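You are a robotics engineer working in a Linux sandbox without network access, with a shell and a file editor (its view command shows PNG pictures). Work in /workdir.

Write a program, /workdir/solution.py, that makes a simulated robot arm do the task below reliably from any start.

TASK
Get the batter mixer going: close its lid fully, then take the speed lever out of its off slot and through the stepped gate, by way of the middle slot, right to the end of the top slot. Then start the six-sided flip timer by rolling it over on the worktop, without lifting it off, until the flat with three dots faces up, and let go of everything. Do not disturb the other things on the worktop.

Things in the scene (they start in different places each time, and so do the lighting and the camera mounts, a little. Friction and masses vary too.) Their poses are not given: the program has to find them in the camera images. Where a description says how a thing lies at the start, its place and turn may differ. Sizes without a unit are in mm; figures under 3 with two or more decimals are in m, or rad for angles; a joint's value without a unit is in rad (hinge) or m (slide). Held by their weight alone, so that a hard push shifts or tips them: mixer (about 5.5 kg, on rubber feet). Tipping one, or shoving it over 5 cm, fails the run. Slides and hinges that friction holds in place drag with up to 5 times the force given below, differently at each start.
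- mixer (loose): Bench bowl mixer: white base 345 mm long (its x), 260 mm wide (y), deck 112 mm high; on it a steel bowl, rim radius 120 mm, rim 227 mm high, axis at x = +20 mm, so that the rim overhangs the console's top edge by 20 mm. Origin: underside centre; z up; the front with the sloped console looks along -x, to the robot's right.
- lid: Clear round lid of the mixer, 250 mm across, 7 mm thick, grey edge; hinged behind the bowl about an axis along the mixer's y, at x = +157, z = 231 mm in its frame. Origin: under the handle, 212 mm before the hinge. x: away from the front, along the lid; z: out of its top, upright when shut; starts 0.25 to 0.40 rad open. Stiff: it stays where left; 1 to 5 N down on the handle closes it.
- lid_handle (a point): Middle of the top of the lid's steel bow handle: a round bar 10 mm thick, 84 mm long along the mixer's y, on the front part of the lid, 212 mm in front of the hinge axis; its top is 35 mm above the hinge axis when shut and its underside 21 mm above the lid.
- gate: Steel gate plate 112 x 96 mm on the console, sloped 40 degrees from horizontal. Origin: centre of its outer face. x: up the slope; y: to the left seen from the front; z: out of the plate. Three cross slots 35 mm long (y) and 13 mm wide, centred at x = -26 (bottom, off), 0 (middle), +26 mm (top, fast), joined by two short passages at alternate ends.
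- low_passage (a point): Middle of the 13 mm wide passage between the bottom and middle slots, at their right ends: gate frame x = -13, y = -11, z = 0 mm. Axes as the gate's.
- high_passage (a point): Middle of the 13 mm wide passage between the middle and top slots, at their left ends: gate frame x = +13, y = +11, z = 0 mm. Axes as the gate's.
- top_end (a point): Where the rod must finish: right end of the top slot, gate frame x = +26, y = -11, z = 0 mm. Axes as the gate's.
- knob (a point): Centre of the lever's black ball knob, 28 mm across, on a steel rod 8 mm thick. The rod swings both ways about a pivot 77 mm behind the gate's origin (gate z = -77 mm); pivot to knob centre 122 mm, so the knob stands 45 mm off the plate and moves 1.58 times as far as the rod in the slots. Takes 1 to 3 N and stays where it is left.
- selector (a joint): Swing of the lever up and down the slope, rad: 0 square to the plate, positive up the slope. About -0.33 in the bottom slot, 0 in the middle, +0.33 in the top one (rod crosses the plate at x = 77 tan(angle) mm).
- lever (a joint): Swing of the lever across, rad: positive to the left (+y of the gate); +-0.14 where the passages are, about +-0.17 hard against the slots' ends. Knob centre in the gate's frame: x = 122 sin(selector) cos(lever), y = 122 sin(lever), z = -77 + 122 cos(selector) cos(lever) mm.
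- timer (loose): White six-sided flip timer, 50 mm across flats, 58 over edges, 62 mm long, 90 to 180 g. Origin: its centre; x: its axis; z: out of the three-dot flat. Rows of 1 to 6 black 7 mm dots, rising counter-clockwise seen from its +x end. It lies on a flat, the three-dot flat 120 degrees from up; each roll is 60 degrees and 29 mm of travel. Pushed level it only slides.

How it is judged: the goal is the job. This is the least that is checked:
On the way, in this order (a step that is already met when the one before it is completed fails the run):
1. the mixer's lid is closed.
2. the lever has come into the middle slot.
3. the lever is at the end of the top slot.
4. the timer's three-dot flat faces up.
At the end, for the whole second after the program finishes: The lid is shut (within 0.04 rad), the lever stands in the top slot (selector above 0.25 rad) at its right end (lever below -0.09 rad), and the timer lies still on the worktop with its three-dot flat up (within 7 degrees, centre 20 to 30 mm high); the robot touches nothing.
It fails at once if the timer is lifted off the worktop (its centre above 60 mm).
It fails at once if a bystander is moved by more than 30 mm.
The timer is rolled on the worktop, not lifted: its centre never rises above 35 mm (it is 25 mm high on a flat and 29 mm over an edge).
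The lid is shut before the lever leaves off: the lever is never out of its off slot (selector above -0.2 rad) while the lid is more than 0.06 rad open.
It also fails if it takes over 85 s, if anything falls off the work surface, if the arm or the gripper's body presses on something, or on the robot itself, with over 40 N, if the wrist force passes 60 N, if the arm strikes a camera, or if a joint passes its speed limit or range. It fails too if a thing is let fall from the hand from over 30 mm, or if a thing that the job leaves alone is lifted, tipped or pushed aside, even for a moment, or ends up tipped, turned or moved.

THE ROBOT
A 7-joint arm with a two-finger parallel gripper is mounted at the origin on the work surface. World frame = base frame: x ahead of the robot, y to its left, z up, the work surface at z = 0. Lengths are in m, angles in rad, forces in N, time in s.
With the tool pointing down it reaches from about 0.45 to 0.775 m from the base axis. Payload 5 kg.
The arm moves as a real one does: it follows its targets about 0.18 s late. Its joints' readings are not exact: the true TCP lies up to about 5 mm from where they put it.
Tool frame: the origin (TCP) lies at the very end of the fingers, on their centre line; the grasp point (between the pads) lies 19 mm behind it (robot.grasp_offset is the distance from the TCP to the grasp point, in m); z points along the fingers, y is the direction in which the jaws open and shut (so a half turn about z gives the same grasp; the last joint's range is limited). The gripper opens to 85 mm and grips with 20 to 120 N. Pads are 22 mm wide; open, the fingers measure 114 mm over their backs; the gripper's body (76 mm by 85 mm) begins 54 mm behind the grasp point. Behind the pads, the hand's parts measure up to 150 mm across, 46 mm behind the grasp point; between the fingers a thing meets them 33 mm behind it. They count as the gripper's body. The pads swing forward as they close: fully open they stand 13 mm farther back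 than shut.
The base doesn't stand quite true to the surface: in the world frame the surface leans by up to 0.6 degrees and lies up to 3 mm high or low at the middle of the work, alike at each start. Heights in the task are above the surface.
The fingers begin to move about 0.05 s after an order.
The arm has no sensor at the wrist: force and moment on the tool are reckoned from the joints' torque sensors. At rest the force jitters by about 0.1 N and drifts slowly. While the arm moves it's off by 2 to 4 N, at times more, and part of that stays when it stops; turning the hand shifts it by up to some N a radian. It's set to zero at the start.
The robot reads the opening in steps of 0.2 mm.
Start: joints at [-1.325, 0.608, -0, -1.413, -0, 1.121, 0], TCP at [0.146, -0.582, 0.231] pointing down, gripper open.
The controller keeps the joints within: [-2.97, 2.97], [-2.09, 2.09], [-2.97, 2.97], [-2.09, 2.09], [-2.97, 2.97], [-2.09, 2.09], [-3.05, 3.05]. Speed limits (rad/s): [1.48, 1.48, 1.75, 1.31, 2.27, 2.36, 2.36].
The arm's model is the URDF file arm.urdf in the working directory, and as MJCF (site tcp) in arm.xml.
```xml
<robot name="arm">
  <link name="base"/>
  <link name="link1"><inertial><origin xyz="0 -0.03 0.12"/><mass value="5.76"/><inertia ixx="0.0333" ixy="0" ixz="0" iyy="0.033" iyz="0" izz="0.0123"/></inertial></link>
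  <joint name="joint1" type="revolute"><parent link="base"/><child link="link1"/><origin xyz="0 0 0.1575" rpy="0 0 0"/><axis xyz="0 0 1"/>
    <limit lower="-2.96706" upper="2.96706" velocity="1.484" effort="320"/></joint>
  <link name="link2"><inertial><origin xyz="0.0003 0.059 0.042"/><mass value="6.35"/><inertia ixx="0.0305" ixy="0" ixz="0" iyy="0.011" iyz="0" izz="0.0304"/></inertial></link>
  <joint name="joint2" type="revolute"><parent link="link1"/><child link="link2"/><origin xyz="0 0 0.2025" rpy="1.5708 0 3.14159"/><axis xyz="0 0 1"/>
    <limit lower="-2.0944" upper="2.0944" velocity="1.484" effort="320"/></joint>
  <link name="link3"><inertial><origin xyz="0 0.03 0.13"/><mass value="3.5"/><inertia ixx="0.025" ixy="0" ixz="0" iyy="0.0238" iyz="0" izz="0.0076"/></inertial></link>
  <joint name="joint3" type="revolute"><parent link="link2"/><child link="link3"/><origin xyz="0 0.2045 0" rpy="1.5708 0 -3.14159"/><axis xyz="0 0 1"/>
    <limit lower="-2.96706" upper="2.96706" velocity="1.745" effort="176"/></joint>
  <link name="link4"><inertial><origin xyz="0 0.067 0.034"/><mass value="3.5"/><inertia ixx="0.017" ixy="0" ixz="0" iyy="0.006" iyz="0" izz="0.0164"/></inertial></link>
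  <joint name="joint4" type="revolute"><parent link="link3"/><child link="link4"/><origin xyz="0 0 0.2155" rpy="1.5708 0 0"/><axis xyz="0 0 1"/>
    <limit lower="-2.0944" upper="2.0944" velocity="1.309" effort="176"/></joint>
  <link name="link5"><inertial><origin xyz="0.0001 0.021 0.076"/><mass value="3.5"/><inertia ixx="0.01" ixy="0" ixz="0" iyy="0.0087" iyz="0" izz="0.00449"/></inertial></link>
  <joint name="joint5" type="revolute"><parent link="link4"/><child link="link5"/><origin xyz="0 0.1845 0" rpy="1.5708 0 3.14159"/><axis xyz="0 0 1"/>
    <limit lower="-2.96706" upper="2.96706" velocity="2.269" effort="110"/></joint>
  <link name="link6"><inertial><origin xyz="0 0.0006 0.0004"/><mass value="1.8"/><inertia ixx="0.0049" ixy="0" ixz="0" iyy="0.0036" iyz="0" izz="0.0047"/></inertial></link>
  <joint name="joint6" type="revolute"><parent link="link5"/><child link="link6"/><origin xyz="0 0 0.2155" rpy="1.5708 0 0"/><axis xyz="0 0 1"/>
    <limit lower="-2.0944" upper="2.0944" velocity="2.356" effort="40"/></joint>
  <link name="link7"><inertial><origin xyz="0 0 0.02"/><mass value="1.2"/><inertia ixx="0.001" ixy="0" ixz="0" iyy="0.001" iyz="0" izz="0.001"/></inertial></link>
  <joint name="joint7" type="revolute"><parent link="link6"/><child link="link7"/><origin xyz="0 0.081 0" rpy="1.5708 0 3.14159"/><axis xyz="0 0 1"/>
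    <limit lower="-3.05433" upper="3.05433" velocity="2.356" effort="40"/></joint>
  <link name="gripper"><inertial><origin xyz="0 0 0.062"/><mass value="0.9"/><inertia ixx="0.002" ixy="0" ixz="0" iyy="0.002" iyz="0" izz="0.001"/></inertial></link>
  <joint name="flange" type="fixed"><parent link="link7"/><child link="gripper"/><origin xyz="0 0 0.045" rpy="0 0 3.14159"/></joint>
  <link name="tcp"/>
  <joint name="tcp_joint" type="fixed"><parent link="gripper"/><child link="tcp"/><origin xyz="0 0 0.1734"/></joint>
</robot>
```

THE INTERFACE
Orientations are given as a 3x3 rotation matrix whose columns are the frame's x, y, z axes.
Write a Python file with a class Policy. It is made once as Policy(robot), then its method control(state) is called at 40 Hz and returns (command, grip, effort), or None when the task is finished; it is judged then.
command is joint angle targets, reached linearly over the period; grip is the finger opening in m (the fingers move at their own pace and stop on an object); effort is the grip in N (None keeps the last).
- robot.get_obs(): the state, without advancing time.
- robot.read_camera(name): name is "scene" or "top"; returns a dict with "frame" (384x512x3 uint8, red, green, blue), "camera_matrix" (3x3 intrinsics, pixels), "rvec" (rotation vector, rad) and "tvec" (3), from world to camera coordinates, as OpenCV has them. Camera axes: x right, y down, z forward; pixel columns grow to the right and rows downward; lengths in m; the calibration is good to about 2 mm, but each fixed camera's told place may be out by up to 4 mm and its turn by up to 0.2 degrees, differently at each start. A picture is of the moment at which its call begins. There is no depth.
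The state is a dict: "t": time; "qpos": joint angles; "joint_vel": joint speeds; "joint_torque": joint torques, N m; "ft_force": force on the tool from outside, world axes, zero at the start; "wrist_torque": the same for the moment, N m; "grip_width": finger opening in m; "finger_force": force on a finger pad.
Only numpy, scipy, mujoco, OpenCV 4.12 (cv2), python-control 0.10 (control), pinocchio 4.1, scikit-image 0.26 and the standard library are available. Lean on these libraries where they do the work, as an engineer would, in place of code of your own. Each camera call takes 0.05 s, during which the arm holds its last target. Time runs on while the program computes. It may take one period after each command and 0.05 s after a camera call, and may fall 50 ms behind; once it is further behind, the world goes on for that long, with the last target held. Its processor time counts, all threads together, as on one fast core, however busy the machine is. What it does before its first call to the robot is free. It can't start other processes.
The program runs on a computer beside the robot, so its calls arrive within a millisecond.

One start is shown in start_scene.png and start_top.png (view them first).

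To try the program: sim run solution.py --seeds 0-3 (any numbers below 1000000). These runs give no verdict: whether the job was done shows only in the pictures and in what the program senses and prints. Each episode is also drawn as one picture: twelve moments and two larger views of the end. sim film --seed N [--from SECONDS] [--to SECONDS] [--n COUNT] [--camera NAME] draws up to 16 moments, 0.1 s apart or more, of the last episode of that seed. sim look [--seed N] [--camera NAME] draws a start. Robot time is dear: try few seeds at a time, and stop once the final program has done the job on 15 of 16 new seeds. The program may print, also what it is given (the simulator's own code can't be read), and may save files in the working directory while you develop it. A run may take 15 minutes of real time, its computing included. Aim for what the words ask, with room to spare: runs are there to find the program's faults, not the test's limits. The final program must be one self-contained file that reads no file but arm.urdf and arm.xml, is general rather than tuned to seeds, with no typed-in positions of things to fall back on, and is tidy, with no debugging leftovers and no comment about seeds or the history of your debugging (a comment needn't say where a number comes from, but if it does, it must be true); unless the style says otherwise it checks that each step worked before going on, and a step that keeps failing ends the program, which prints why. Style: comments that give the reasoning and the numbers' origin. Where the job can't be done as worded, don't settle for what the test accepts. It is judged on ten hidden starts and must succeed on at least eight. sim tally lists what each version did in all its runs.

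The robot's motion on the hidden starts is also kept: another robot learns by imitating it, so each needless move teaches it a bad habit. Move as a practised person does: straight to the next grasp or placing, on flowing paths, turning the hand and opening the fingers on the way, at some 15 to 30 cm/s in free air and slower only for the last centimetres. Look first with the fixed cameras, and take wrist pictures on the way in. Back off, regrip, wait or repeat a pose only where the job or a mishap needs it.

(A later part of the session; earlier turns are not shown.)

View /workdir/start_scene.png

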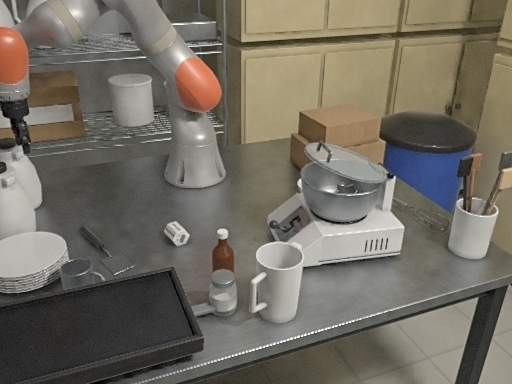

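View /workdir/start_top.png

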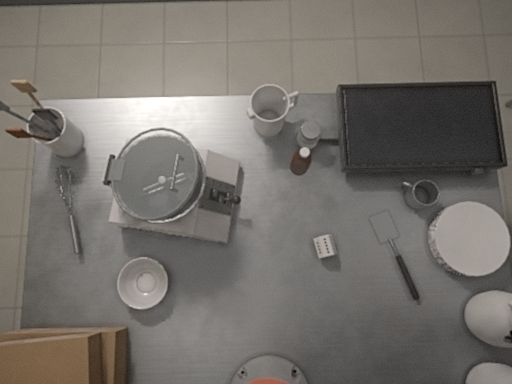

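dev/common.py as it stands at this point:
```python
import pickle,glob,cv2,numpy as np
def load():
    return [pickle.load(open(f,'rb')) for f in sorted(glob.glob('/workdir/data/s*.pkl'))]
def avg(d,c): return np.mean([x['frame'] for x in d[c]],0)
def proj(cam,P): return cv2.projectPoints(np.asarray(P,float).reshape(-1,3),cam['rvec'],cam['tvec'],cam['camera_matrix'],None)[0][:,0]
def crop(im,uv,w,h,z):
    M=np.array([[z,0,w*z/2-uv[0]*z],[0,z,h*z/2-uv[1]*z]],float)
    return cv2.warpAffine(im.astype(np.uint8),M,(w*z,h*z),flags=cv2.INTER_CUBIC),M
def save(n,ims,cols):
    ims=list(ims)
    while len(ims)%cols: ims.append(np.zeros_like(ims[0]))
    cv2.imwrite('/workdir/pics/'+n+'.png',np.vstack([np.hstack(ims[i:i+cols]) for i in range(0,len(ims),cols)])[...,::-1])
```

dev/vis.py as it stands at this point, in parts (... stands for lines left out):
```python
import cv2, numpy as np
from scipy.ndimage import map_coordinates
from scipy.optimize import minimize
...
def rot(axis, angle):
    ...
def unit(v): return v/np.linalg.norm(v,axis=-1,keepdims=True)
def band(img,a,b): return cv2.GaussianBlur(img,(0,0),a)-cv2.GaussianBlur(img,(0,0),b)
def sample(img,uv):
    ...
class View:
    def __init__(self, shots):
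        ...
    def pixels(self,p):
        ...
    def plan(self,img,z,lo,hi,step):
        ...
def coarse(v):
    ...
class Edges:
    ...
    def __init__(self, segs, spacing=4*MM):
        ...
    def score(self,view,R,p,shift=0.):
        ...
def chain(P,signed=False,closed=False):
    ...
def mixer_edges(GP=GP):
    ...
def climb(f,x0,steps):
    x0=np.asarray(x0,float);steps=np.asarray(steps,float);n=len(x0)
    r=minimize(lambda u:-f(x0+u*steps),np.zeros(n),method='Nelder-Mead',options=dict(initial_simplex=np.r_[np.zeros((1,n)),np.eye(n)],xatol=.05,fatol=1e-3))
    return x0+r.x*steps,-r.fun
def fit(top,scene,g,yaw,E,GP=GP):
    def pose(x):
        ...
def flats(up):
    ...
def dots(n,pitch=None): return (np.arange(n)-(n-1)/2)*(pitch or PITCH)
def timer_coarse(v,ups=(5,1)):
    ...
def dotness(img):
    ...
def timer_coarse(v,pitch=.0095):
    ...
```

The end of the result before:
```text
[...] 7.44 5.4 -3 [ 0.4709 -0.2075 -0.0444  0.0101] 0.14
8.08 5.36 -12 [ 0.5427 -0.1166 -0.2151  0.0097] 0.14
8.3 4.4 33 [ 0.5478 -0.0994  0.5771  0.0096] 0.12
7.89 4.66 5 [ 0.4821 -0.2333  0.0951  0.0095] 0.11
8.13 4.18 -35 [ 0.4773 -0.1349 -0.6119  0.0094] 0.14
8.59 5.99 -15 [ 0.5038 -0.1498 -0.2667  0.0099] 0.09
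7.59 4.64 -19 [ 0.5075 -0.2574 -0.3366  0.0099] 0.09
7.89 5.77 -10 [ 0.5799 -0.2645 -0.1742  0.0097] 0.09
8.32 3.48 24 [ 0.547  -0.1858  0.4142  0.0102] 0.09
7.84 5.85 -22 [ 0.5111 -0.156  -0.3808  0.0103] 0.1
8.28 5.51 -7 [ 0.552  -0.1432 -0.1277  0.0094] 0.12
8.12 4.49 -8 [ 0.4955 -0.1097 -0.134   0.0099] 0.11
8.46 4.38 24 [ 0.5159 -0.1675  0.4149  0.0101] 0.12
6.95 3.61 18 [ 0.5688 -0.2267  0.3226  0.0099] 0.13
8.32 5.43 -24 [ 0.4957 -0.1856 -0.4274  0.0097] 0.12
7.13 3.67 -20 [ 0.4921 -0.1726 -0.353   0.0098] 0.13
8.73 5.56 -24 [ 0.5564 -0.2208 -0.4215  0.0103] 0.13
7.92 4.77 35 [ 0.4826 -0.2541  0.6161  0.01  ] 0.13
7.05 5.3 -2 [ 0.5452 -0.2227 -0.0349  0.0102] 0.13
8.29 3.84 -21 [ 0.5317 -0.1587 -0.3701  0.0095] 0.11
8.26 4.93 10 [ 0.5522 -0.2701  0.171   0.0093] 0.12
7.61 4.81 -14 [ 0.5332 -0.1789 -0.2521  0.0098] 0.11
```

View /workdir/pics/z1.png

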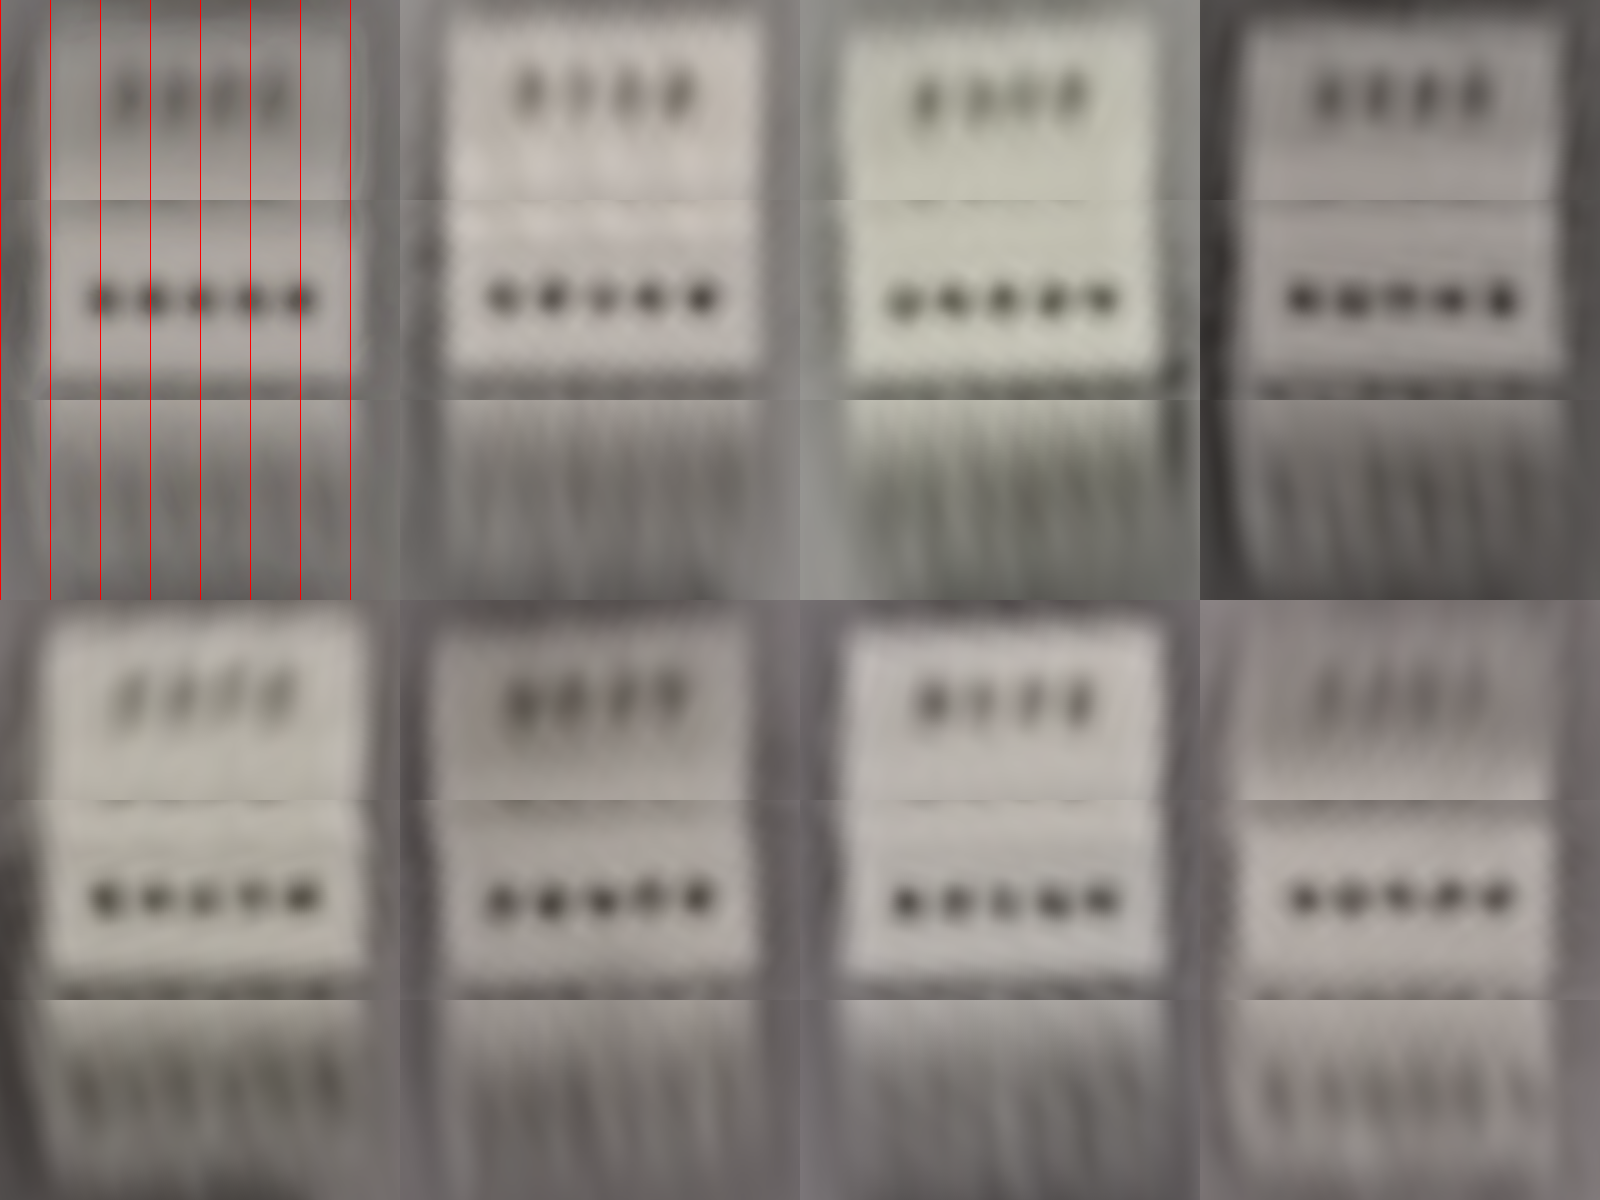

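```bash
cd /workdir/dev; cat > part_vision.py <<'E'
import cv2
import mujoco
import numpy as np
from scipy.ndimage import map_coordinates
from scipy.optimize import minimize
from scipy.spatial.transform import Rotation

MM = 1e-3
DT = 0.025  # control period, s
EX, EY, EZ = np.eye(3)


class Failure(Exception):
    """A step that cannot be completed; the message says why."""


def rot(axis, angle):
    return cv2.Rodrigues(np.asarray(axis, float) * angle)[0]


def unit(v):
    return v / np.linalg.norm(v, axis=-1, keepdims=True)


def mm(*values):
    return np.array(values, float) * MM


# ---------------------------------------------------------------- the things
# Sizes are from the task's description unless marked as measured.

# Mixer frame. The gate lies in the middle of the console (which runs from x = -172.5 to
# -80 mm at 40 degrees), about 2 mm proud of it.
GATE_R = rot(EY, -np.radians(40))
GATE_P = mm(-127.5, 0, 75)
HINGE = mm(157, 0, 231)
HANDLE_BAR = mm(-212, 0, 30)  # from the hinge, lid shut: the bar's axis, 5 mm under its top
LID_CENTRE = mm(-137, 0, 0)   # from the hinge, lid shut: over the bowl's axis
LID_RADIUS = 125 * MM

# Gate frame.
PLATE = mm((-56, 48, 0), (-56, -48, 0), (56, -48, 0), (56, 48, 0))
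SLOTS = np.c_[mm((-32.5, 17.5), (-32.5, -17.5), (6.5, -17.5), (6.5, 4.5), (19.5, 4.5),
                 (19.5, -17.5), (32.5, -17.5), (32.5, 17.5), (-6.5, 17.5), (-6.5, -4.5),
                 (-19.5, -4.5), (-19.5, 17.5)), np.zeros(12)]
PIVOT = mm(0, 0, -77)
LEVER_LENGTH = 122 * MM
KNOB_RADIUS = 14 * MM
SLOT_STEP = np.arctan(26 / 77)  # selector angle from one slot to the next

TIMER_HEIGHT = 25 * MM  # centre over a flat
TIMER_SIDE = 2 * TIMER_HEIGHT * np.tan(np.pi / 6)
TIMER_LENGTH = 62 * MM
DOT_PITCH = 9.6 * MM    # measured in the top camera's pictures


def rod_direction(selector, lever):
    return np.array([np.sin(selector) * np.cos(lever), np.sin(lever),
                     np.cos(selector) * np.cos(lever)])


class Mixer:
    """The mixer's pose, and where its parts are in the world."""

    def __init__(self, gate, yaw):
        self.gate, self.yaw = np.asarray(gate, float), yaw
        self.R = rot(EZ, yaw)
        self.p = self.gate - self.R @ GATE_P
        self.gate_R = self.R @ GATE_R

    def point(self, local):
        return local @ self.R.T + self.p

    def lid_pose(self, angle):
        return self.R @ rot(EY, angle), self.point(HINGE)

    def handle_top(self, angle):
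        R, hinge = self.lid_pose(angle)
        return hinge + R @ HANDLE_BAR + 5 * MM * EZ

    def knob(self, selector, lever):
        return self.gate + self.gate_R @ (PIVOT + LEVER_LENGTH * rod_direction(selector, lever))


class Timer:
    """The timer on a flat: R has x along its axis and z up; `up` is the dot count on top."""

    def __init__(self, p, yaw, up):
        self.p, self.yaw, self.up = np.asarray(p, float), yaw, up
        self.R = rot(EZ, yaw)

    def flats(self):
        """Dot positions and frame (z outward) of each flat, the top one first."""
        for k in (0, -1, 1, -2, 2):
            R = self.R @ rot(EX, k * np.pi / 3)
            count = (self.up + k - 1) % 6 + 1
            along = (np.arange(count) - (count - 1) / 2) * DOT_PITCH
            yield self.p + TIMER_HEIGHT * R[:, 2] + np.outer(along, R[:, 0]), R


# -------------------------------------------------------------------- vision

def sample(image, uv):
    return map_coordinates(image, [uv[..., 1], uv[..., 0]], order=1, mode="nearest")


def blur(image, sigma):
    return cv2.GaussianBlur(image, (0, 0), sigma)


def climb(score, start, steps):
    """The local maximum of `score` near `start`, and its value."""
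    start, steps, n = np.asarray(start, float), np.asarray(steps, float), len(start)
    best = minimize(lambda u: -score(start + u * steps), np.zeros(n), method="Nelder-Mead",
                    options=dict(initial_simplex=np.r_[np.zeros((1, n)), np.eye(n)],
                                 xatol=0.05, fatol=1e-3))
    return start + best.x * steps, -best.fun


class View:
    """One camera's picture, as log brightness so that contrasts don't depend on the light."""

    def __init__(self, shot):
        R, t = cv2.Rodrigues(np.asarray(shot["rvec"], float))[0], np.ravel(shot["tvec"])
        self.P = shot["camera_matrix"] @ np.c_[R, t]
        self.eye = -R.T @ t
        self.log = np.log(cv2.cvtColor(shot["frame"], cv2.COLOR_RGB2GRAY).astype(np.float32) + 20)
        self.soft = blur(self.log, 0.7)

    def pixels(self, points):
        h = points @ self.P[:, :3].T + self.P[:, 3]
        return h[..., :2] / h[..., 2:]

    def jacobian(self, point):
        """Pixels moved per metre along each world axis."""
        return (self.pixels(point + MM * np.eye(3)) - self.pixels(point)).T / MM

    def shift(self, pixels):
        """Correct the calibration by moving all projections by so many pixels."""
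        self.P[:2] += np.outer(pixels, self.P[2])

    def plan(self, z, low, high, step):
        """The picture redrawn as a map of the level plane at height z (columns x, rows y)."""
        plane = np.array([[step, 0, low[0]], [0, step, low[1]], [0, 0, z], [0, 0, 1]])
        size = tuple(int(n) for n in np.subtract(high, low) / step)
        return cv2.warpPerspective(self.log, self.P @ plane, size, borderMode=cv2.BORDER_REPLICATE,
                                   flags=cv2.INTER_CUBIC | cv2.WARP_INVERSE_MAP)


STEP_EDGE, DARK_INSIDE, DARK_LINE = range(3)


class Outline:
    """Edges of a thing as (kind, polyline) pairs, scored by the contrast found along them.

    A STEP_EDGE may be darker on either side, a DARK_INSIDE polygon runs counter-clockwise
    as seen, and a DARK_LINE is darker than both its sides.
    """

    def __init__(self, lines):
        points, tangents, segment, kinds = [], [], [], []
        for kind, line in lines:
            for a, b in zip(line[:-1], line[1:]):
                n = max(2, int(np.linalg.norm(b - a) / (4 * MM)))  # about one to a pixel
                points.append(a + np.outer((np.arange(n) + 0.5) / n, b - a))
                tangents.append(np.tile(unit(b - a) * MM, (n, 1)))
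                segment += [len(kinds)] * n
                kinds.append(kind)
        self.points, self.tangents = np.vstack(points), np.vstack(tangents)
        self.segment, self.kinds = np.array(segment), np.array(kinds)
        self.is_line = self.kinds[self.segment] == DARK_LINE

    def score(self, view, R, p, shift=0.0):
        world = self.points @ R.T + p
        uv = view.pixels(world)
        normal = unit(view.pixels(world + self.tangents @ R.T) - uv)[:, ::-1] * [-1, 1]
        normal *= np.where(self.is_line, 1.6, 0.8)[:, None]
        right, middle, left = sample(view.soft, np.array([uv + normal, uv, uv - normal]) + shift)
        contrast = np.where(self.is_line, right + left - 2 * middle, right - left)
        # Saturating keeps a few glints from outweighing the rest of the outline.
        sums = np.bincount(self.segment, np.tanh(contrast / 0.3))
        return np.where(self.kinds == STEP_EDGE, np.abs(sums), sums).sum() / len(world)


def mixer_outlines():
    """What the top camera and the scene camera see of the mixer's base."""
    def on_gate(points):
        return points @ GATE_R.T + GATE_P

    gate = [(DARK_INSIDE, on_gate(np.r_[SLOTS, SLOTS[:1]])),
            (STEP_EDGE, on_gate(PLATE[1:3])), (STEP_EDGE, on_gate(PLATE[[3, 0]]))]
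    top = [(STEP_EDGE, mm((-80, -130, 112), (-172.5, -130, 34.4), (-172.5, -50, 34.4))),
           (STEP_EDGE, mm((-172.5, 50, 34.4), (-172.5, 130, 34.4), (-80, 130, 112),
                          (172.5, 130, 112), (172.5, 80, 112)))]
    # The stripe and the five vents on the side were measured in the scene camera's pictures.
    scene = [(STEP_EDGE, mm((-172.5, 130, 34.4), (-80, 130, 112))),
             (STEP_EDGE, mm((-172.5, -130, 34.4), (-80, -130, 112))),
             (DARK_LINE, mm((-75, -130, 27), (170, -130, 27)))]
    scene += [(DARK_LINE, mm((x, -130, 45), (x, -130, 80))) for x in range(59, 124, 16)]
    return Outline(gate + top), Outline(gate + scene)


def lid_outline():
    """The lid's rim, and both sides of its handle's bar, about the hinge."""
    a = np.linspace(0, 2 * np.pi, 25)
    rim = LID_CENTRE + LID_RADIUS * np.c_[np.cos(a), np.sin(a), 0 * a]
    bar = HANDLE_BAR + mm((0, -40, 0), (0, 40, 0))
    return Outline([(STEP_EDGE, rim[3:-3])] + 2 * [(STEP_EDGE, bar + s * mm(4, 0, 0)) for s in (-1, 1)])


BASE_FROM_TOP, BASE_FROM_SCENE = mixer_outlines()
LID_OUTLINE = lid_outline()
REACH_LOW, REACH_HIGH = (0.3, -0.6), (0.85, 0.6)  # the part of the worktop that is searched


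def spot_gate(top):
    """Rough place and yaw of the gate, by matching its S-shaped slot all over the top picture."""
    step, n, fine = 3 * MM, 48, 4  # about a pixel; template size; its supersampling

    def band(image, sigma):  # drops the broad shading, which any jug would match
        return blur(image, sigma) - blur(image, 3)

    plan = band(top.plan(GATE_P[2], REACH_LOW, REACH_HIGH, step), 0.6)
    ray = np.r_[np.add(REACH_LOW, REACH_HIGH) / 2, GATE_P[2]] - top.eye
    found = []
    for yaw in np.radians(np.arange(34, 147, 8)):  # the front looks to the robot's right
        template = np.zeros((n * fine, n * fine), np.float32)
        for polygon, shade in ((PLATE, -0.3), (SLOTS, -1.0)):
            p = polygon @ (rot(EZ, yaw) @ GATE_R).T
            p = p[:, :2] - p[:, 2:] * ray[:2] / ray[2]
            cv2.fillPoly(template, [np.round((p / step + n / 2) * fine - 0.5).astype(np.int32)], shade)
        template = band(cv2.resize(template, (n, n), interpolation=cv2.INTER_AREA), 0.9)[10:-10, 10:-10]
        _, match, _, corner = cv2.minMaxLoc(cv2.matchTemplate(plan, template, cv2.TM_CCOEFF_NORMED))
        found.append((match, REACH_LOW + (np.array(corner) + (len(template) - 1) / 2) * step, yaw))
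    match, place, yaw = max(found, key=lambda f: f[0])
    if match < 0.55:  # the gate matches at about 0.8, other things at up to about 0.5
        raise Failure("the mixer's gate is not to be seen")
    return place, yaw


def find_mixer(top, scene):
    """The mixer's pose from both cameras. Both views are shifted to agree with it."""
    def mixer_at(place, yaw):
        return Mixer(np.r_[place, GATE_P[2]], yaw)

    def from_top(place, yaw):
        m = mixer_at(place, yaw)
        return BASE_FROM_TOP.score(top, m.R, m.p)

    def from_scene(place, yaw, shift):
        m = mixer_at(place, yaw)
        return BASE_FROM_SCENE.score(scene, m.R, m.p, np.asarray(shift))

    place, yaw = spot_gate(top)
    yaw = max(yaw + np.radians(np.arange(-16, 17)), key=lambda a: from_top(place, a))
    x, _ = climb(lambda x: from_top(x[:2], x[2]), np.r_[place, yaw], [2 * MM, 2 * MM, 0.01])
    # The two calibrations disagree by a few pixels, so the scene view gets an offset of its own.
    shift = max(((i, j) for i in range(-6, 7) for j in range(-6, 7)),
                key=lambda s: from_scene(x[:2], x[2], s))
    x, _ = climb(lambda x: from_top(x[:2], x[2]) + from_scene(x[:2], x[2], x[3:]),
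                 np.r_[x, shift], [MM, MM, 0.005, 0.5, 0.5])
    gate, yaw, shift = np.r_[x[:2], GATE_P[2]], x[2], x[3:]

    # Triangulate. Each camera is off by about a pixel (3 mm), and the worktop's height is
    # known about as well, so the three are weighted alike.
    J_top, J_scene = top.jacobian(gate), scene.jacobian(gate)
    move = np.linalg.lstsq(np.vstack([J_top, J_scene, EZ / (3 * MM)]), np.r_[0, 0, shift, 0], rcond=None)[0]
    top.shift(-J_top @ move)
    scene.shift(shift - J_scene @ move)
    return Mixer(gate + move, yaw)


def find_lid(mixer, views):
    """The lid's opening angle."""
    return max(np.arange(-0.02, 0.5, 0.01),
               key=lambda a: sum(LID_OUTLINE.score(view, *mixer.lid_pose(a)) for view in views))


def find_lever(mixer, views, selector):
    """Selector and lever angles of a lever that stands in the slot at about `selector`."""
    a = np.linspace(0, 2 * np.pi, 24, endpoint=False)
    ring = np.c_[np.cos(a), np.sin(a)]
    radii = [KNOB_RADIUS * np.linalg.norm(view.jacobian(mixer.gate), 2) for view in views]

    def dark_disc(angles):
        knob, total = mixer.knob(*angles), 0.0
        for view, r in zip(views, radii):
            outside, inside = sample(view.soft, view.pixels(knob) + np.array([ring * (r + 0.8), ring * (r - 0.8)]))
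            total += np.tanh((outside - inside) / 0.3).mean()
        return total / len(views)

    start = max(((selector + s, l) for s in (-0.02, 0, 0.02) for l in np.arange(-0.18, 0.19, 0.02)), key=dark_disc)
    angles, contrast = climb(dark_disc, start, [0.01, 0.01])
    print('knob',contrast)
    if contrast < 0.3:
        raise Failure("the lever's knob is not where it should be")
    return angles


FLAT_GRID = np.stack(np.meshgrid(np.arange(-28, 29, 1.6), np.arange(-8, 9, 2.0), [0]), -1).reshape(-1, 3) * MM


def timer_match(view, timer):
    """Correlation between the picture and the dots of the flats that face the camera."""
    seen, drawn = [], []
    sight = unit(view.eye - timer.p)
    for dots, R in timer.flats():
        facing = R[:, 2] @ sight
        if facing > 0.3:
            uv = view.pixels(dots.mean(0) + FLAT_GRID @ R.T)
            gaps = ((uv[:, None] - view.pixels(dots)) ** 2).sum(-1)
            shade = -facing * np.exp(-gaps / (2 * 0.9 ** 2)).sum(1)  # a dot is a 0.9 pixel blur
            grey = sample(view.log, uv)
            seen.append(facing * (grey - grey.mean()))
            drawn.append(facing * (shade - shade.mean()))
    return unit(np.concatenate(seen)) @ unit(np.concatenate(drawn))


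def find_timer(top, worktop, counts, low=REACH_LOW, high=REACH_HIGH):
    """The timer, with one of `counts` dots on top, between the corners `low` and `high`."""
    step, z = 2 * MM, worktop + 2 * TIMER_HEIGHT
    plan = blur(top.plan(z, low, high, step), 0.7)
    # The smaller curvature of the brightness is large at a dark dot but not along a dark line.
    xx, yy, xy = (cv2.Sobel(plan, cv2.CV_32F, *order, ksize=3) for order in ((2, 0), (0, 2), (1, 1)))
    dotness = np.sqrt(np.maximum((xx + yy) / 2 - np.hypot((xx - yy) / 2, xy), 0))
    rows, cols = np.nonzero(dotness == cv2.dilate(dotness, np.ones((3, 3))))
    keep = np.argsort(-dotness[rows, cols])[:120]
    peaks = np.c_[low + np.c_[cols[keep], rows[keep]] * step, np.full(len(keep), z)]

    # Try each peak as a middle dot of the top flat, at each yaw, and score the other dots.
    guesses = []
    for up in counts:
        trials = []
        for yaw in np.radians(np.arange(0, 360, 6)):
            flats = [dots for dots, _ in Timer(np.zeros(3), yaw, up).flats()][:3]
            centres = peaks - flats[0][up // 2]
            dots = centres[:, None] + np.vstack(flats)
            on_plan = top.eye + (dots - top.eye) * (z - top.eye[2]) / (dots[..., 2:] - top.eye[2])
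            scores = sample(dotness, (on_plan[..., :2] - low) / step).sum(1)
            trials += [(scores[i], Timer(centres[i], yaw, up)) for i in np.argsort(-scores)[:3]]
        guesses += [timer for _, timer in sorted(trials, key=lambda t: -t[0])[:30]]

    def refined(guess):
        def at(x):
            return Timer(np.r_[x[:2], guess.p[2]], x[2], guess.up)
        x, match = climb(lambda x: timer_match(top, at(x)), np.r_[guess.p[:2], guess.yaw], [MM, MM, 0.05])
        return match, at(x)

    guesses.sort(key=lambda timer: -timer_match(top, timer))
    rs=list(map(refined, guesses[:4]))
    print([(round(m,2),t.up,round(np.degrees(t.yaw))) for m,t in rs])
    match, timer = max(rs, key=lambda r: r[0])
    if match < 0.6:
        raise Failure("the timer is not to be seen")
    return timer
E
cat > tv.py <<'E'
from common import *
from part_vision import *
import time,part_vision
cv2.setNumThreads(1)
D=load();ims=[];res=[]
def circ(c,r,n=48): a=np.linspace(0,2*np.pi,n); return np.array(c)+r*np.c_[np.cos(a),np.sin(a),0*a]
for i,d in enumerate(D):
    t0=time.process_time()
    top,sc=View(d['top'][0]),View(d['scene'][0])
    m=find_mixer(top,sc);t1=time.process_time()
    lid=find_lid(m,[top,sc]); lv=find_lever(m,[top,sc],-SLOT_STEP);t2=time.process_time()
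    t=find_timer(top,m.p[2],(5,1));t3=time.process_time()
    res.append((m.gate,m.yaw,lid,lv,t.p,t.yaw))
    top2,sc2=View(d['top'][1]),View(d['scene'][1]);m2=find_mixer(top2,sc2)
    print(i,m.gate.round(4),round(np.degrees(m.yaw),1),'rep',((m2.gate-m.gate)*1e3).round(1),round(np.degrees(m.yaw-m2.yaw),2),'lid',round(lid,2),round(find_lid(m,[top]),2),round(find_lid(m,[sc]),2),'lever',lv.round(3),t.p.round(3),np.round([t1-t0,t2-t1,t3-t2],2))
    if i<12:
      for c,vv in(('top',top),('scene',sc)):
        im,M=crop(d[c][0]['frame'],vv.pixels(m.p+[0,0,.16]),160,150,3)
        def pl(w,col=(255,0,0)): cv2.polylines(im,[np.round((vv.pixels(w)@M[:,:2].T+M[:,2])*8).astype(np.int32)],False,col,1,cv2.LINE_AA,3)
        R,h=m.lid_pose(lid); pl(circ(LID_CENTRE,.125)@R.T+h); pl((HANDLE_BAR+mm((0,-42,0),(0,42,0)))@R.T+h)
        pl(SLOTS@m.gate_R.T+m.gate)
        cv2.circle(im,tuple(np.round(vv.pixels(m.knob(*lv))@M[:,:2].T+M[:,2]).astype(int)),14,(0,255,0))
        ims.append(im)
save('z1',ims,4);pickle.dump(res,open('res.pkl','wb'))
E
python tv.py
```

View /workdir/pics/z1.png

```text
knob 0.7035726308822632
[(np.float64(0.95), 5, 34), (np.float64(0.91), 5, 214), (np.float64(0.95), 5, 34), (np.float64(0.91), 5, 214)]
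0 [0.5285 0.1684 0.0806] 65.9 rep [-0.   0.1 -0. ] 0.02 lid 0.35 0.32 0.4 lever [-0.307  0.088] [ 0.495 -0.138  0.031] [0.21 0.05 0.53]
knob 0.7055490016937256
[(np.float64(0.97), 5, 27), (np.float64(0.97), 5, 27), (np.float64(0.92), 5, 207), (np.float64(0.92), 5, 207)]
1 [0.6318 0.1479 0.0748] 90.1 rep [-0.  0. -0.] 0.01 lid 0.29 0.28 0.33 lever [-0.337  0.129] [ 0.471 -0.136  0.025] [0.3  0.08 0.49]
knob 0.7811053991317749
[(np.float64(0.97), 5, -2), (np.float64(0.97), 5, 358), (np.float64(0.91), 5, 178), (np.float64(0.91), 5, 178)]
2 [0.4876 0.0696 0.0783] 66.7 rep [-0.1  0.1 -0. ] 0.03 lid 0.32 0.33 0.36 lever [-0.327  0.022] [ 0.469 -0.206  0.028] [0.21 0.05 0.46]
knob 0.7412577867507935
[(np.float64(0.96), 5, 349), (np.float64(0.9), 5, 169), (np.float64(0.96), 5, 349), (np.float64(0.96), 5, 349)]
3 [0.5615 0.155  0.0757] 81.2 rep [ 0.1 -0.   0. ] -0.01 lid 0.27 0.26 0.24 lever [-0.32   0.072] [ 0.543 -0.116  0.026] [0.23 0.05 0.51]
knob 0.73870849609375
[(np.float64(0.95), 5, 35), (np.float64(0.88), 5, 215), (np.float64(0.95), 5, 35), (np.float64(0.95), 5, 35)]
4 [0.6106 0.0894 0.0775] 68.4 rep [-0.  0.  0.] 0.02 lid 0.32 0.32 0.32 lever [-0.323  0.117] [ 0.546 -0.098  0.027] [0.19 0.06 0.38]
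knob 0.6718639731407166
[(np.float64(0.97), 5, 6), (np.float64(0.91), 5, 186), (np.float64(0.97), 5, 6), (np.float64(0.96), 5, 6)]
5 [0.5313 0.2206 0.0771] 74.5 rep [-0. -0. -0.] 0.01 lid 0.24 0.21 0.24 lever [-0.337  0.073] [ 0.481 -0.234  0.027] [0.19 0.05 0.47]
knob 0.7010955810546875
[(np.float64(0.96), 5, 325), (np.float64(0.94), 5, 145), (np.float64(0.96), 5, 325), (np.float64(0.94), 5, 146)]
6 [0.5258 0.1425 0.0755] 83.6 rep [-0.  -0.1 -0. ] 0.0 lid 0.38 0.38 0.42 lever [-0.329  0.098] [ 0.477 -0.134  0.026] [0.19 0.05 0.49]
knob 0.6198513507843018
[(np.float64(0.96), 5, 343), (np.float64(0.91), 5, 164), (np.float64(0.96), 5, 343), (np.float64(0.91), 5, 163)]
7 [0.6082 0.166  0.0769] 70.7 rep [-0.  0. -0.] -0.01 lid 0.28 0.24 0.28 lever [-0.301 -0.003] [ 0.504 -0.147  0.027] [0.25 0.05 0.38]
knob 0.8019761443138123
[(np.float64(0.94), 5, 335), (np.float64(0.89), 5, 155), (np.float64(0.94), 5, 335), (np.float64(0.89), 5, 155)]
8 [0.5866 0.1903 0.074 ] 89.1 rep [ 0.  -0.1 -0. ] -0.01 lid 0.36 0.36 0.4 lever [-0.325  0.062] [ 0.509 -0.257  0.024] [0.22 0.05 0.47]
knob 0.733350396156311
[(np.float64(0.96), 5, 349), (np.float64(0.92), 5, 169), (np.float64(0.96), 5, 349), (np.float64(0.92), 5, 169)]
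9 [0.6632 0.1343 0.0793] 90.4 rep [-0.  0. -0.] -0.0 lid 0.38 0.31 0.38 lever [-0.31   0.134] [ 0.575 -0.264  0.029] [0.24 0.05 0.47]
knob 0.7157384157180786
[(np.float64(0.95), 5, 24), (np.float64(0.89), 5, 204), (np.float64(0.95), 5, 24), (np.float64(0.95), 5, 24)]
10 [0.5948 0.0747 0.0756] 62.8 rep [-0.  0. -0.] 0.0 lid 0.3 0.3 0.31 lever [-0.346  0.098] [ 0.548 -0.183  0.026] [0.25 0.06 0.52]
knob 0.7519254684448242
[(np.float64(0.93), 5, 337), (np.float64(0.9), 5, 157), (np.float64(0.93), 5, 337), (np.float64(0.9), 5, 157)]
11 [0.4861 0.1981 0.0759] 73.1 rep [ 0. -0.  0.] 0.0 lid 0.25 0.25 0.3 lever [-0.301  0.01 ] [ 0.51  -0.156  0.026] [0.19 0.04 0.38]
knob 0.799767255783081
[(np.float64(0.97), 5, 349), (np.float64(0.93), 5, 169), (np.float64(0.97), 5, 349), (np.float64(0.93), 5, 169)]
12 [0.585  0.0655 0.0733] 91.7 rep [ 0. -0.  0.] -0.01 lid 0.34 0.32 0.35 lever [-0.303  0.097] [ 0.553 -0.144  0.023] [0.25 0.05 0.47]
knob 0.7286791801452637
[(np.float64(0.97), 5, 352), (np.float64(0.97), 5, 352), (np.float64(0.92), 5, 172), (np.float64(0.92), 5, 172)]
13 [0.5899 0.1962 0.0759] 70.8 rep [-0. -0.  0.] 0.03 lid 0.26 0.26 0.0 lever [-0.286  0.079] [ 0.494 -0.111  0.026] [0.2  0.06 0.37]
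knob 0.7544054985046387
[(np.float64(0.95), 5, 25), (np.float64(0.91), 5, 205), (np.float64(0.95), 5, 25), (np.float64(0.95), 5, 25)]
14 [0.6564 0.1844 0.0769] 96.2 rep [ 0. -0.  0.] -0.01 lid 0.32 0.33 0.32 lever [-0.329  0.11 ] [ 0.515 -0.167  0.027] [0.21 0.05 0.41]
knob 0.7290579080581665
[(np.float64(0.95), 5, 18), (np.float64(0.92), 5, 198), (np.float64(0.95), 5, 18), (np.float64(0.92), 5, 198)]
15 [0.5639 0.1713 0.0754] 71.3 rep [-0.   0.1 -0. ] -0.02 lid 0.31 0.31 0.39 lever [-0.332  0.109] [ 0.569 -0.226  0.025] [0.19 0.07 0.33]
knob 0.8507406115531921
[(np.float64(0.96), 5, 335), (np.float64(0.94), 5, 156), (np.float64(0.96), 5, 335), (np.float64(0.94), 5, 156)]
16 [0.5402 0.1871 0.075 ] 84.7 rep [-0.1 -0.   0. ] 0.03 lid 0.32 0.32 0.37 lever [-0.34   0.127] [ 0.497 -0.182  0.025] [0.21 0.04 0.55]
knob 0.6197980642318726
[(np.float64(0.97), 5, 339), (np.float64(0.97), 5, 339), (np.float64(0.92), 5, 159), (np.float64(0.92), 5, 159)]
17 [0.601  0.1329 0.0738] 77.3 rep [ 0.  -0.1  0. ] -0.01 lid 0.27 0.24 0.27 lever [-0.332  0.058] [ 0.491 -0.175  0.024] [0.17 0.05 0.45]
knob 0.7943034172058105
[(np.float64(0.93), 5, 336), (np.float64(0.91), 5, 156), (np.float64(0.93), 5, 336), (np.float64(0.91), 5, 156)]
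18 [0.4788 0.1172 0.0741] 61.3 rep [-0.  0.  0.] 0.02 lid 0.37 0.37 0.4 lever [-0.325  0.099] [ 0.557 -0.219  0.024] [0.23 0.07 0.54]
knob 0.7016794681549072
[(np.float64(0.95), 5, 35), (np.float64(0.91), 5, 215), (np.float64(0.95), 5, 35), (np.float64(0.91), 5, 215)]
19 [0.5076 0.2125 0.0777] 71.1 rep [ 0. -0.  0.] 0.02 lid 0.27 0.27 0.34 lever [-0.308  0.119] [ 0.48  -0.255  0.028] [0.17 0.06 0.47]
knob 0.7456755638122559
[(np.float64(0.96), 5, 0), (np.float64(0.91), 5, 180), (np.float64(0.96), 5, 360), (np.float64(0.96), 5, 0)]
20 [0.531  0.1411 0.075 ] 76.2 rep [-0.1 -0.  -0. ] -0.0 lid 0.29 0.29 0.33 lever [-0.333  0.009] [ 0.546 -0.222  0.025] [0.22 0.05 0.39]
knob 0.6266487240791321
[(np.float64(0.96), 5, 337), (np.float64(0.93), 5, 157), (np.float64(0.96), 5, 337), (np.float64(0.93), 5, 157)]
21 [0.5365 0.1694 0.078 ] 77.6 rep [-0.1  0.  -0. ] 0.05 lid 0.33 0.33 0.33 lever [-0.307  0.069] [ 0.528 -0.16   0.028] [0.18 0.06 0.45]
knob 0.6432422995567322
[(np.float64(0.97), 5, 10), (np.float64(0.97), 5, 10), (np.float64(0.91), 5, 190), (np.float64(0.91), 5, 190)]
22 [0.6137 0.1591 0.0782] 91.0 rep [ 0.  0. -0.] -0.01 lid 0.3 0.31 0.29 lever [-0.311  0.128] [ 0.551 -0.268  0.028] [0.29 0.04 0.34]
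knob 0.7414342164993286
[(np.float64(0.97), 5, 344), (np.float64(0.93), 5, 164), (np.float64(0.96), 5, 344), (np.float64(0.93), 5, 164)]
23 [0.5598 0.1383 0.0772] 66.4 rep [ 0.  0. -0.] -0.01 lid 0.32 0.32 0.33 lever [-0.311  0.036] [ 0.532 -0.177  0.027] [0.24 0.06 0.5 ]
```

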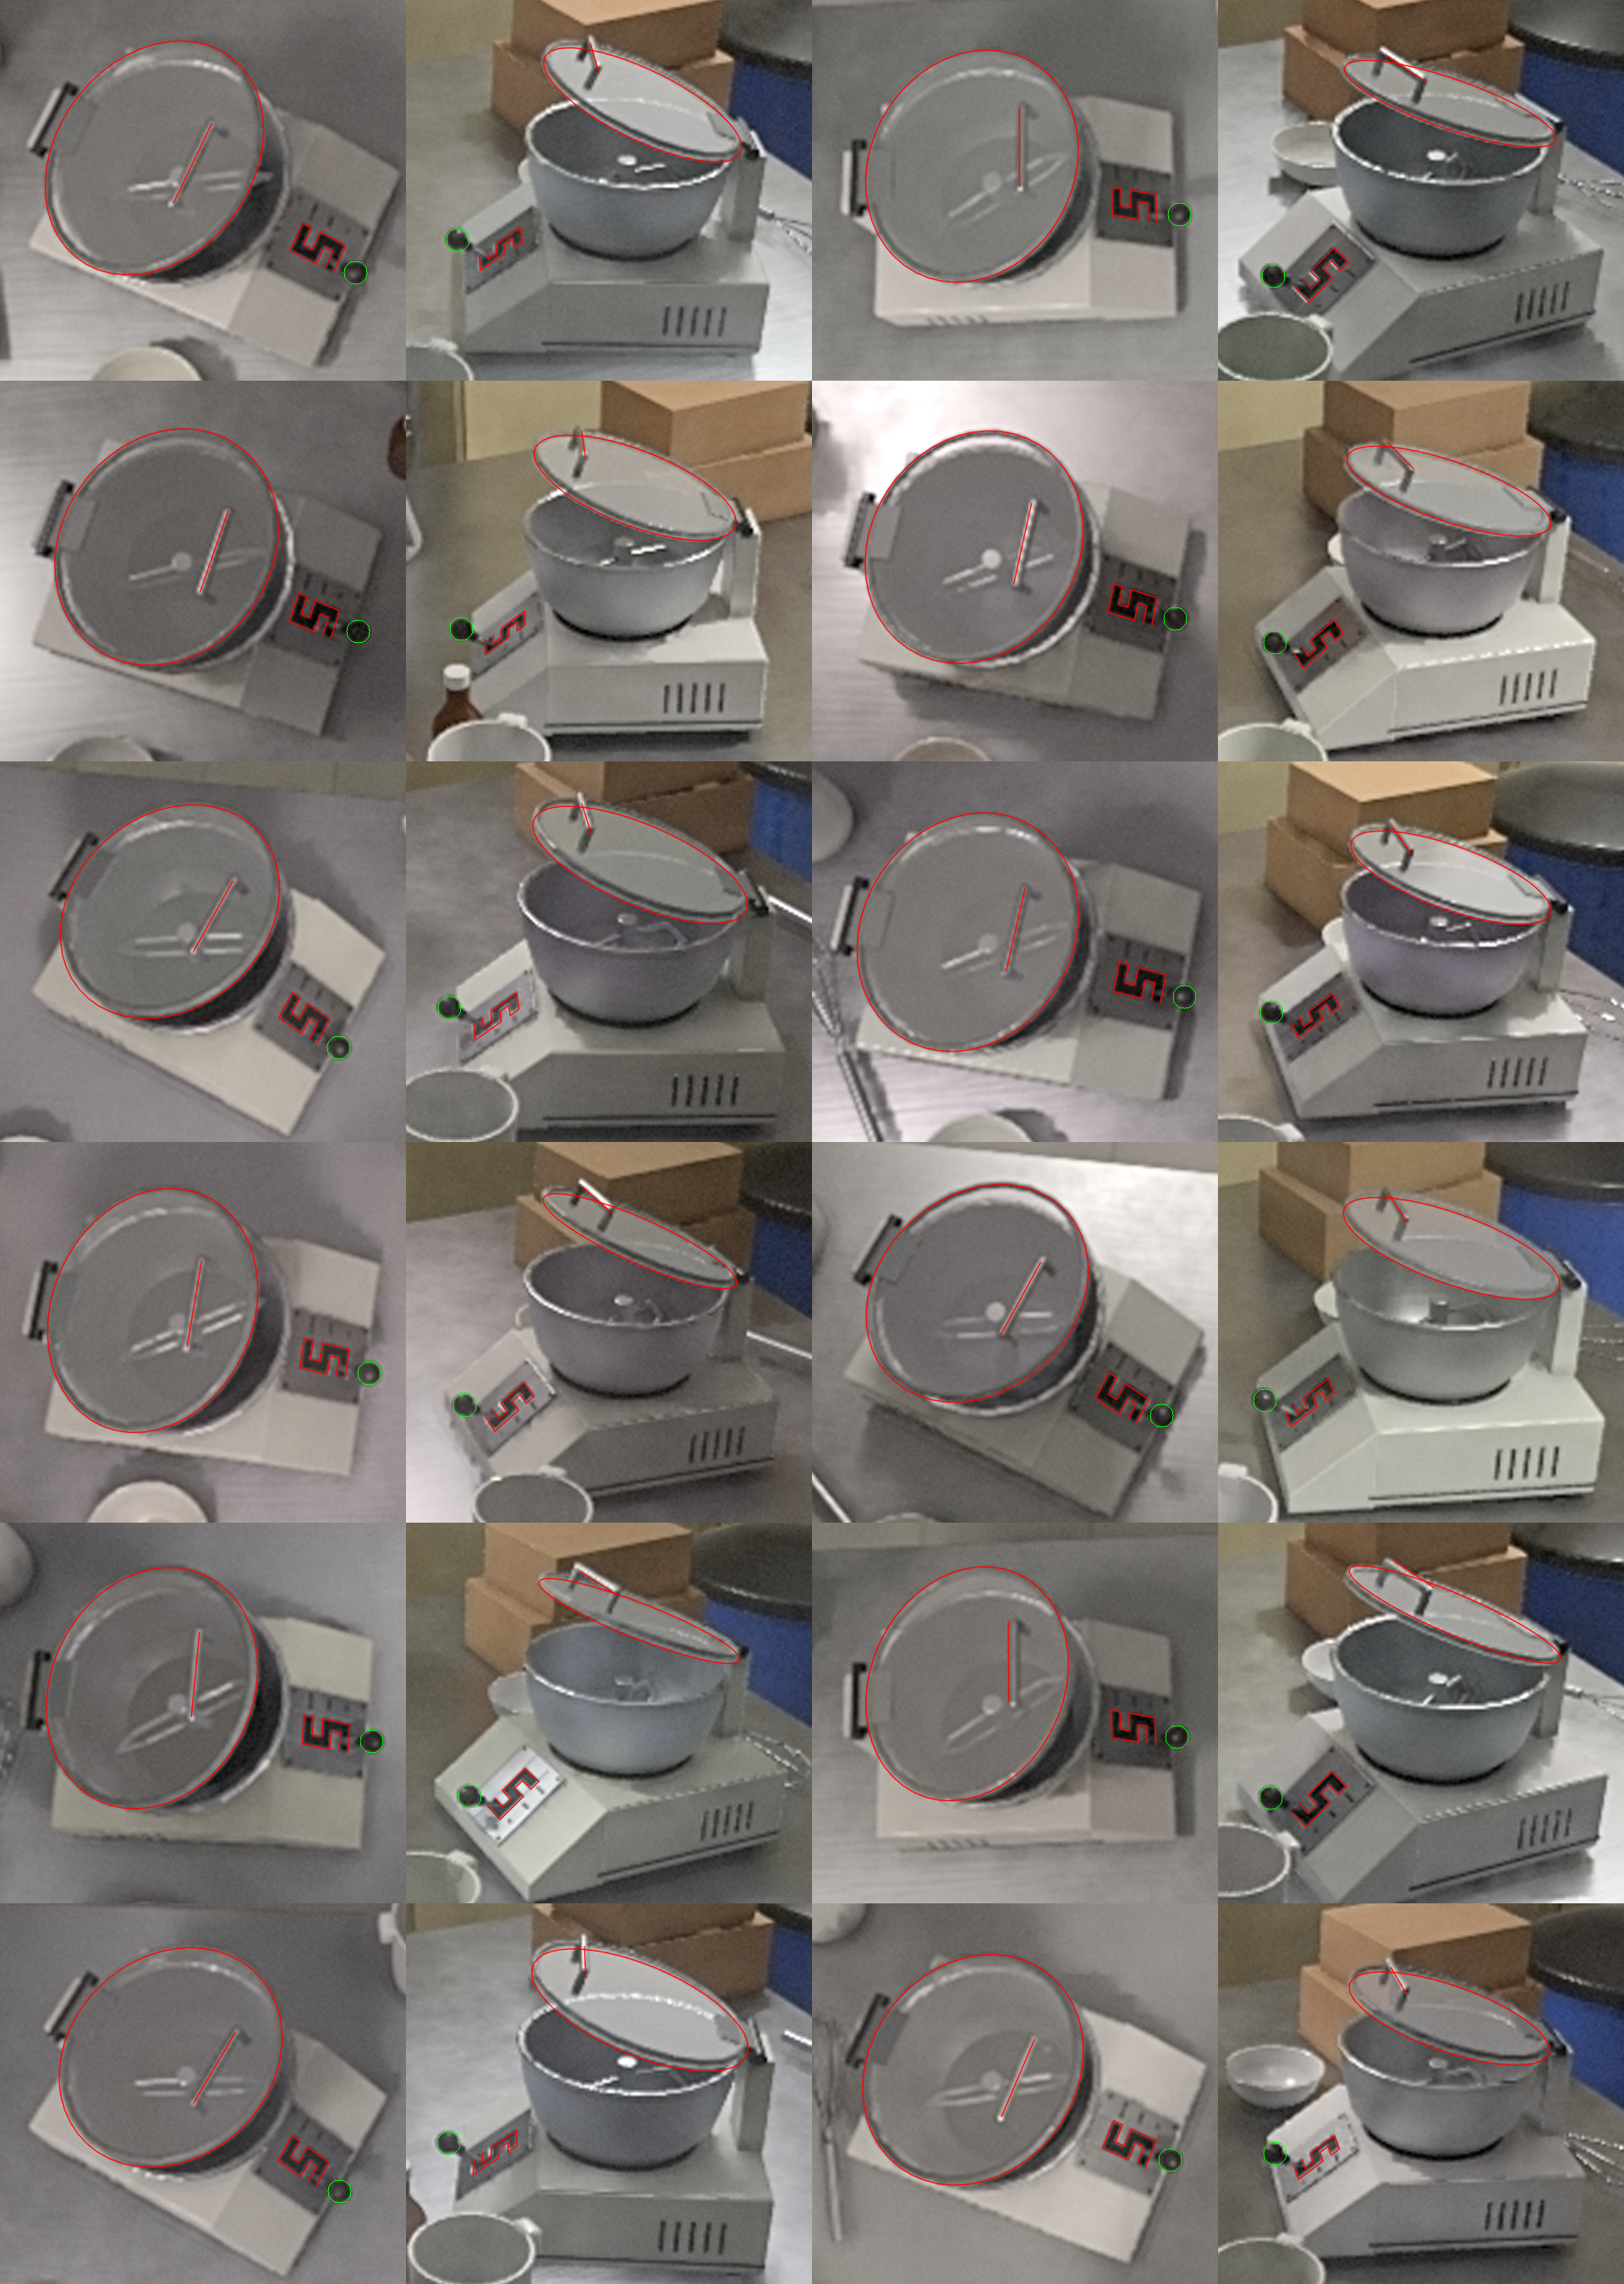

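```bash
cd /workdir/dev; python - <<'E'
s=open('part_vision.py').read()
import re
a=s.index('def lid_outline'); b=s.index('BASE_FROM_TOP, BASE')
s=s[:a]+s[b:]
s=s.replace("LID_OUTLINE = lid_outline()\n","")
a=s.index('def find_lid'); b=s.index('def find_lever')
s=s[:a]+s[b:]
s=s.replace("    print('knob',contrast)\n","")
s=s.replace("""    rs=list(map(refined, guesses[:4]))
    print([(round(m,2),t.up,round(np.degrees(t.yaw))) for m,t in rs])
    match, timer = max(rs, key=lambda r: r[0])
""","""    match, timer = max(map(refined, guesses[:4]), key=lambda r: r[0])
""")
open('part_vision.py','w').write(s)
E
cat > part_arm.py <<'E'


# ----------------------------------------------------------------------- arm

JOINT_RANGE = np.array([2.97, 2.09, 2.97, 2.09, 2.97, 2.09, 3.05])
JOINT_SPEED = np.array([1.48, 1.48, 1.75, 1.31, 2.27, 2.36, 2.36])


class Kinematics:
    def __init__(self):
        self.model = mujoco.MjModel.from_xml_path("arm.xml")
        self.data = mujoco.MjData(self.model)

    def forward(self, q):
        self.data.qpos[:] = q
        mujoco.mj_kinematics(self.model, self.data)
        return self.data.site_xpos[0].copy(), self.data.site_xmat[0].reshape(3, 3).copy()

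    def inverse(self, p, R, q):
        q, J = q.copy(), np.zeros((6, 7))
        for i in range(4):
            now_p, now_R = self.forward(q)
            mujoco.mj_comPos(self.model, self.data)
            mujoco.mj_jacSite(self.model, self.data, J[:3], J[3:], 0)
            error = np.r_[p - now_p, Rotation.from_matrix(R @ now_R.T).as_rotvec()]
            drift = np.zeros(7)
            drift[2] = -0.05 * q[2] * (i == 0)
            q += drift + J.T @ np.linalg.solve(J @ J.T + 1e-5 * np.eye(6), error - J @ drift)
        return q
E
cat > exp1.py <<'E'
import pickle
def smooth(u): return u*u*(3-2*u)
def tool(z,y):
    z=unit(z); y=unit(y-z*(y@z)); return np.c_[np.cross(y,z),y,z]
class Policy:
    def __init__(s,robot):
        s.k=Kinematics(); s.robot=robot; s.st=robot.get_obs(); s.q=s.st['qpos'].copy(); s.p,s.R=s.k.forward(s.q); s.grip=.085
        s.gen=s.job(); s.log=[]; s.tag=''
    def control(s,st):
        s.st=st
        try: next(s.gen)
        except StopIteration:
            pickle.dump(dict(log=s.log,m=(s.m.gate,s.m.yaw)),open('/workdir/data/e1_%d.pkl'%int(s.m.gate[0]*1000),'wb')); return None
        s.q=s.k.inverse(s.p,s.R,s.q)
        s.log.append(dict(st,tag=s.tag,qc=s.q,pc=s.p.copy(),pm=s.k.forward(st['qpos'])[0],gc=s.grip))
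        return s.q,s.grip,20
    def bez(s,pts,R,T):
        pts=np.array([s.p]+pts); R0=s.R; w=Rotation.from_matrix(R@R0.T).as_rotvec(); n=int(T/DT)
        for i in range(1,n+1):
            u=smooth(i/n); P=pts
            while len(P)>1: P=P[:-1]*(1-u)+P[1:]*u
            s.p=P[0]; s.R=rot(w,u)@R0; yield
    def wait(s,T):
        for i in range(int(T/DT)): yield
    def job(s):
        top,sc=View(s.robot.read_camera('top')),View(s.robot.read_camera('scene'))
        m=s.m=find_mixer(top,sc); lv=find_lever(m,[top,sc],-SLOT_STEP); print(m.gate,m.yaw,lv,s.R)
        y=m.R[:,1]*np.sign(m.R[:,1]@rot(EZ,1.6)@s.R[:,1])
        R=tool(-EZ,y); h=m.handle_top(.45); s.grip=0; s.tag='go'
        yield from s.bez([s.p+[.15,.15,.1],h+[0,-.05,.06],h],R,4)
        s.tag='lid'; a=.45
        while a>-.06:
            a-=DT*(.3 if a>.08 else .06); s.p=m.handle_top(a)
            if a<.07 and s.st['ft_force'][2]>20: break
            yield
        print('lid',a); s.tag='lidhold'
        yield from s.wait(.6)
        R=tool(m.R@[np.sin(.52),0,-np.cos(.52)],y); k=m.knob(-SLOT_STEP,lv[1])+R[:,2]*.010
        s.tag='toknob'; 
        def op():
            for i,_ in enumerate(s.bez([s.p+[0,0,.04]-m.R[:,0]*.06,k-R[:,2]*.17,k],R,2.5)):
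                if i>20: s.grip=.055
                yield
        yield from op()
        s.tag='settle'; yield from s.wait(.5)
        s.tag='close'
        while s.grip>.018: s.grip-=.03*DT; yield
        yield from s.wait(.4)
        off=s.p-m.knob(-SLOT_STEP,lv[1]); l=lv[1]; R0=s.R; s.tag='right'; f0=s.st['ft_force'].copy()
        while l>-.25 and (s.st['ft_force']-f0)@m.R[:,1]<14:
            l-=DT*.15; s.p=m.knob(-SLOT_STEP,l)+off; yield
        s.tag='hold'; yield from s.wait(.6)
        s.tag='back'
        for i in range(20): l+=DT*.08; s.p=m.knob(-SLOT_STEP,l)+off; yield
        yield from s.wait(.4)
        s.tag='radial'; d=m.gate_R@rod_direction(-SLOT_STEP,l)
        yield from s.bez([s.p+d*.0015],s.R,.3); yield from s.wait(.4)
        yield from s.bez([s.p-d*.003],s.R,.3); yield from s.wait(.4)
E
cat part_vision.py part_arm.py exp1.py > e1.py; cd ..; sim run dev/e1.py --seeds 1,3
```

```text
seed 1: ran (18.4 s)
  peaks (forces smoothed over 0.04 s; joint_speed as a share of its limit): {'wrist_N': 52.48, 'joint_speed': 0.61}
  printed:
    [0.63177288 0.14790176 0.07485464] 1.572120391059287 [-0.33747295  0.12884216] [[ 2.43336797e-01 -9.69941855e-01 -1.03335081e-06]
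     [-9.69941855e-01 -2.43336797e-01  2.55732368e-05]
     [-2.50560050e-05 -5.22061934e-06 -1.00000000e+00]]
    lid -0.01050000000000037
seed 3: ran (17.97 s)
  peaks (forces smoothed over 0.04 s; joint_speed as a share of its limit): {'wrist_N': 55.77, 'joint_speed': 0.61}
  printed:
    [0.56149395 0.15498125 0.07571341] 1.4161398962063598 [-0.32045056  0.06944419] [[ 2.43323473e-01 -9.69945198e-01  1.13209924e-05]
     [-9.69945198e-01 -2.43323473e-01  1.47207430e-05]
     [-1.15236508e-05 -1.45626445e-05 -1.00000000e+00]]
    lid -0.015000000000000369
seed 1 drawn, picture: /workdir/pics/film_26_1.png
seed 3 drawn, picture: /workdir/pics/film_26_3.png
2 run
```

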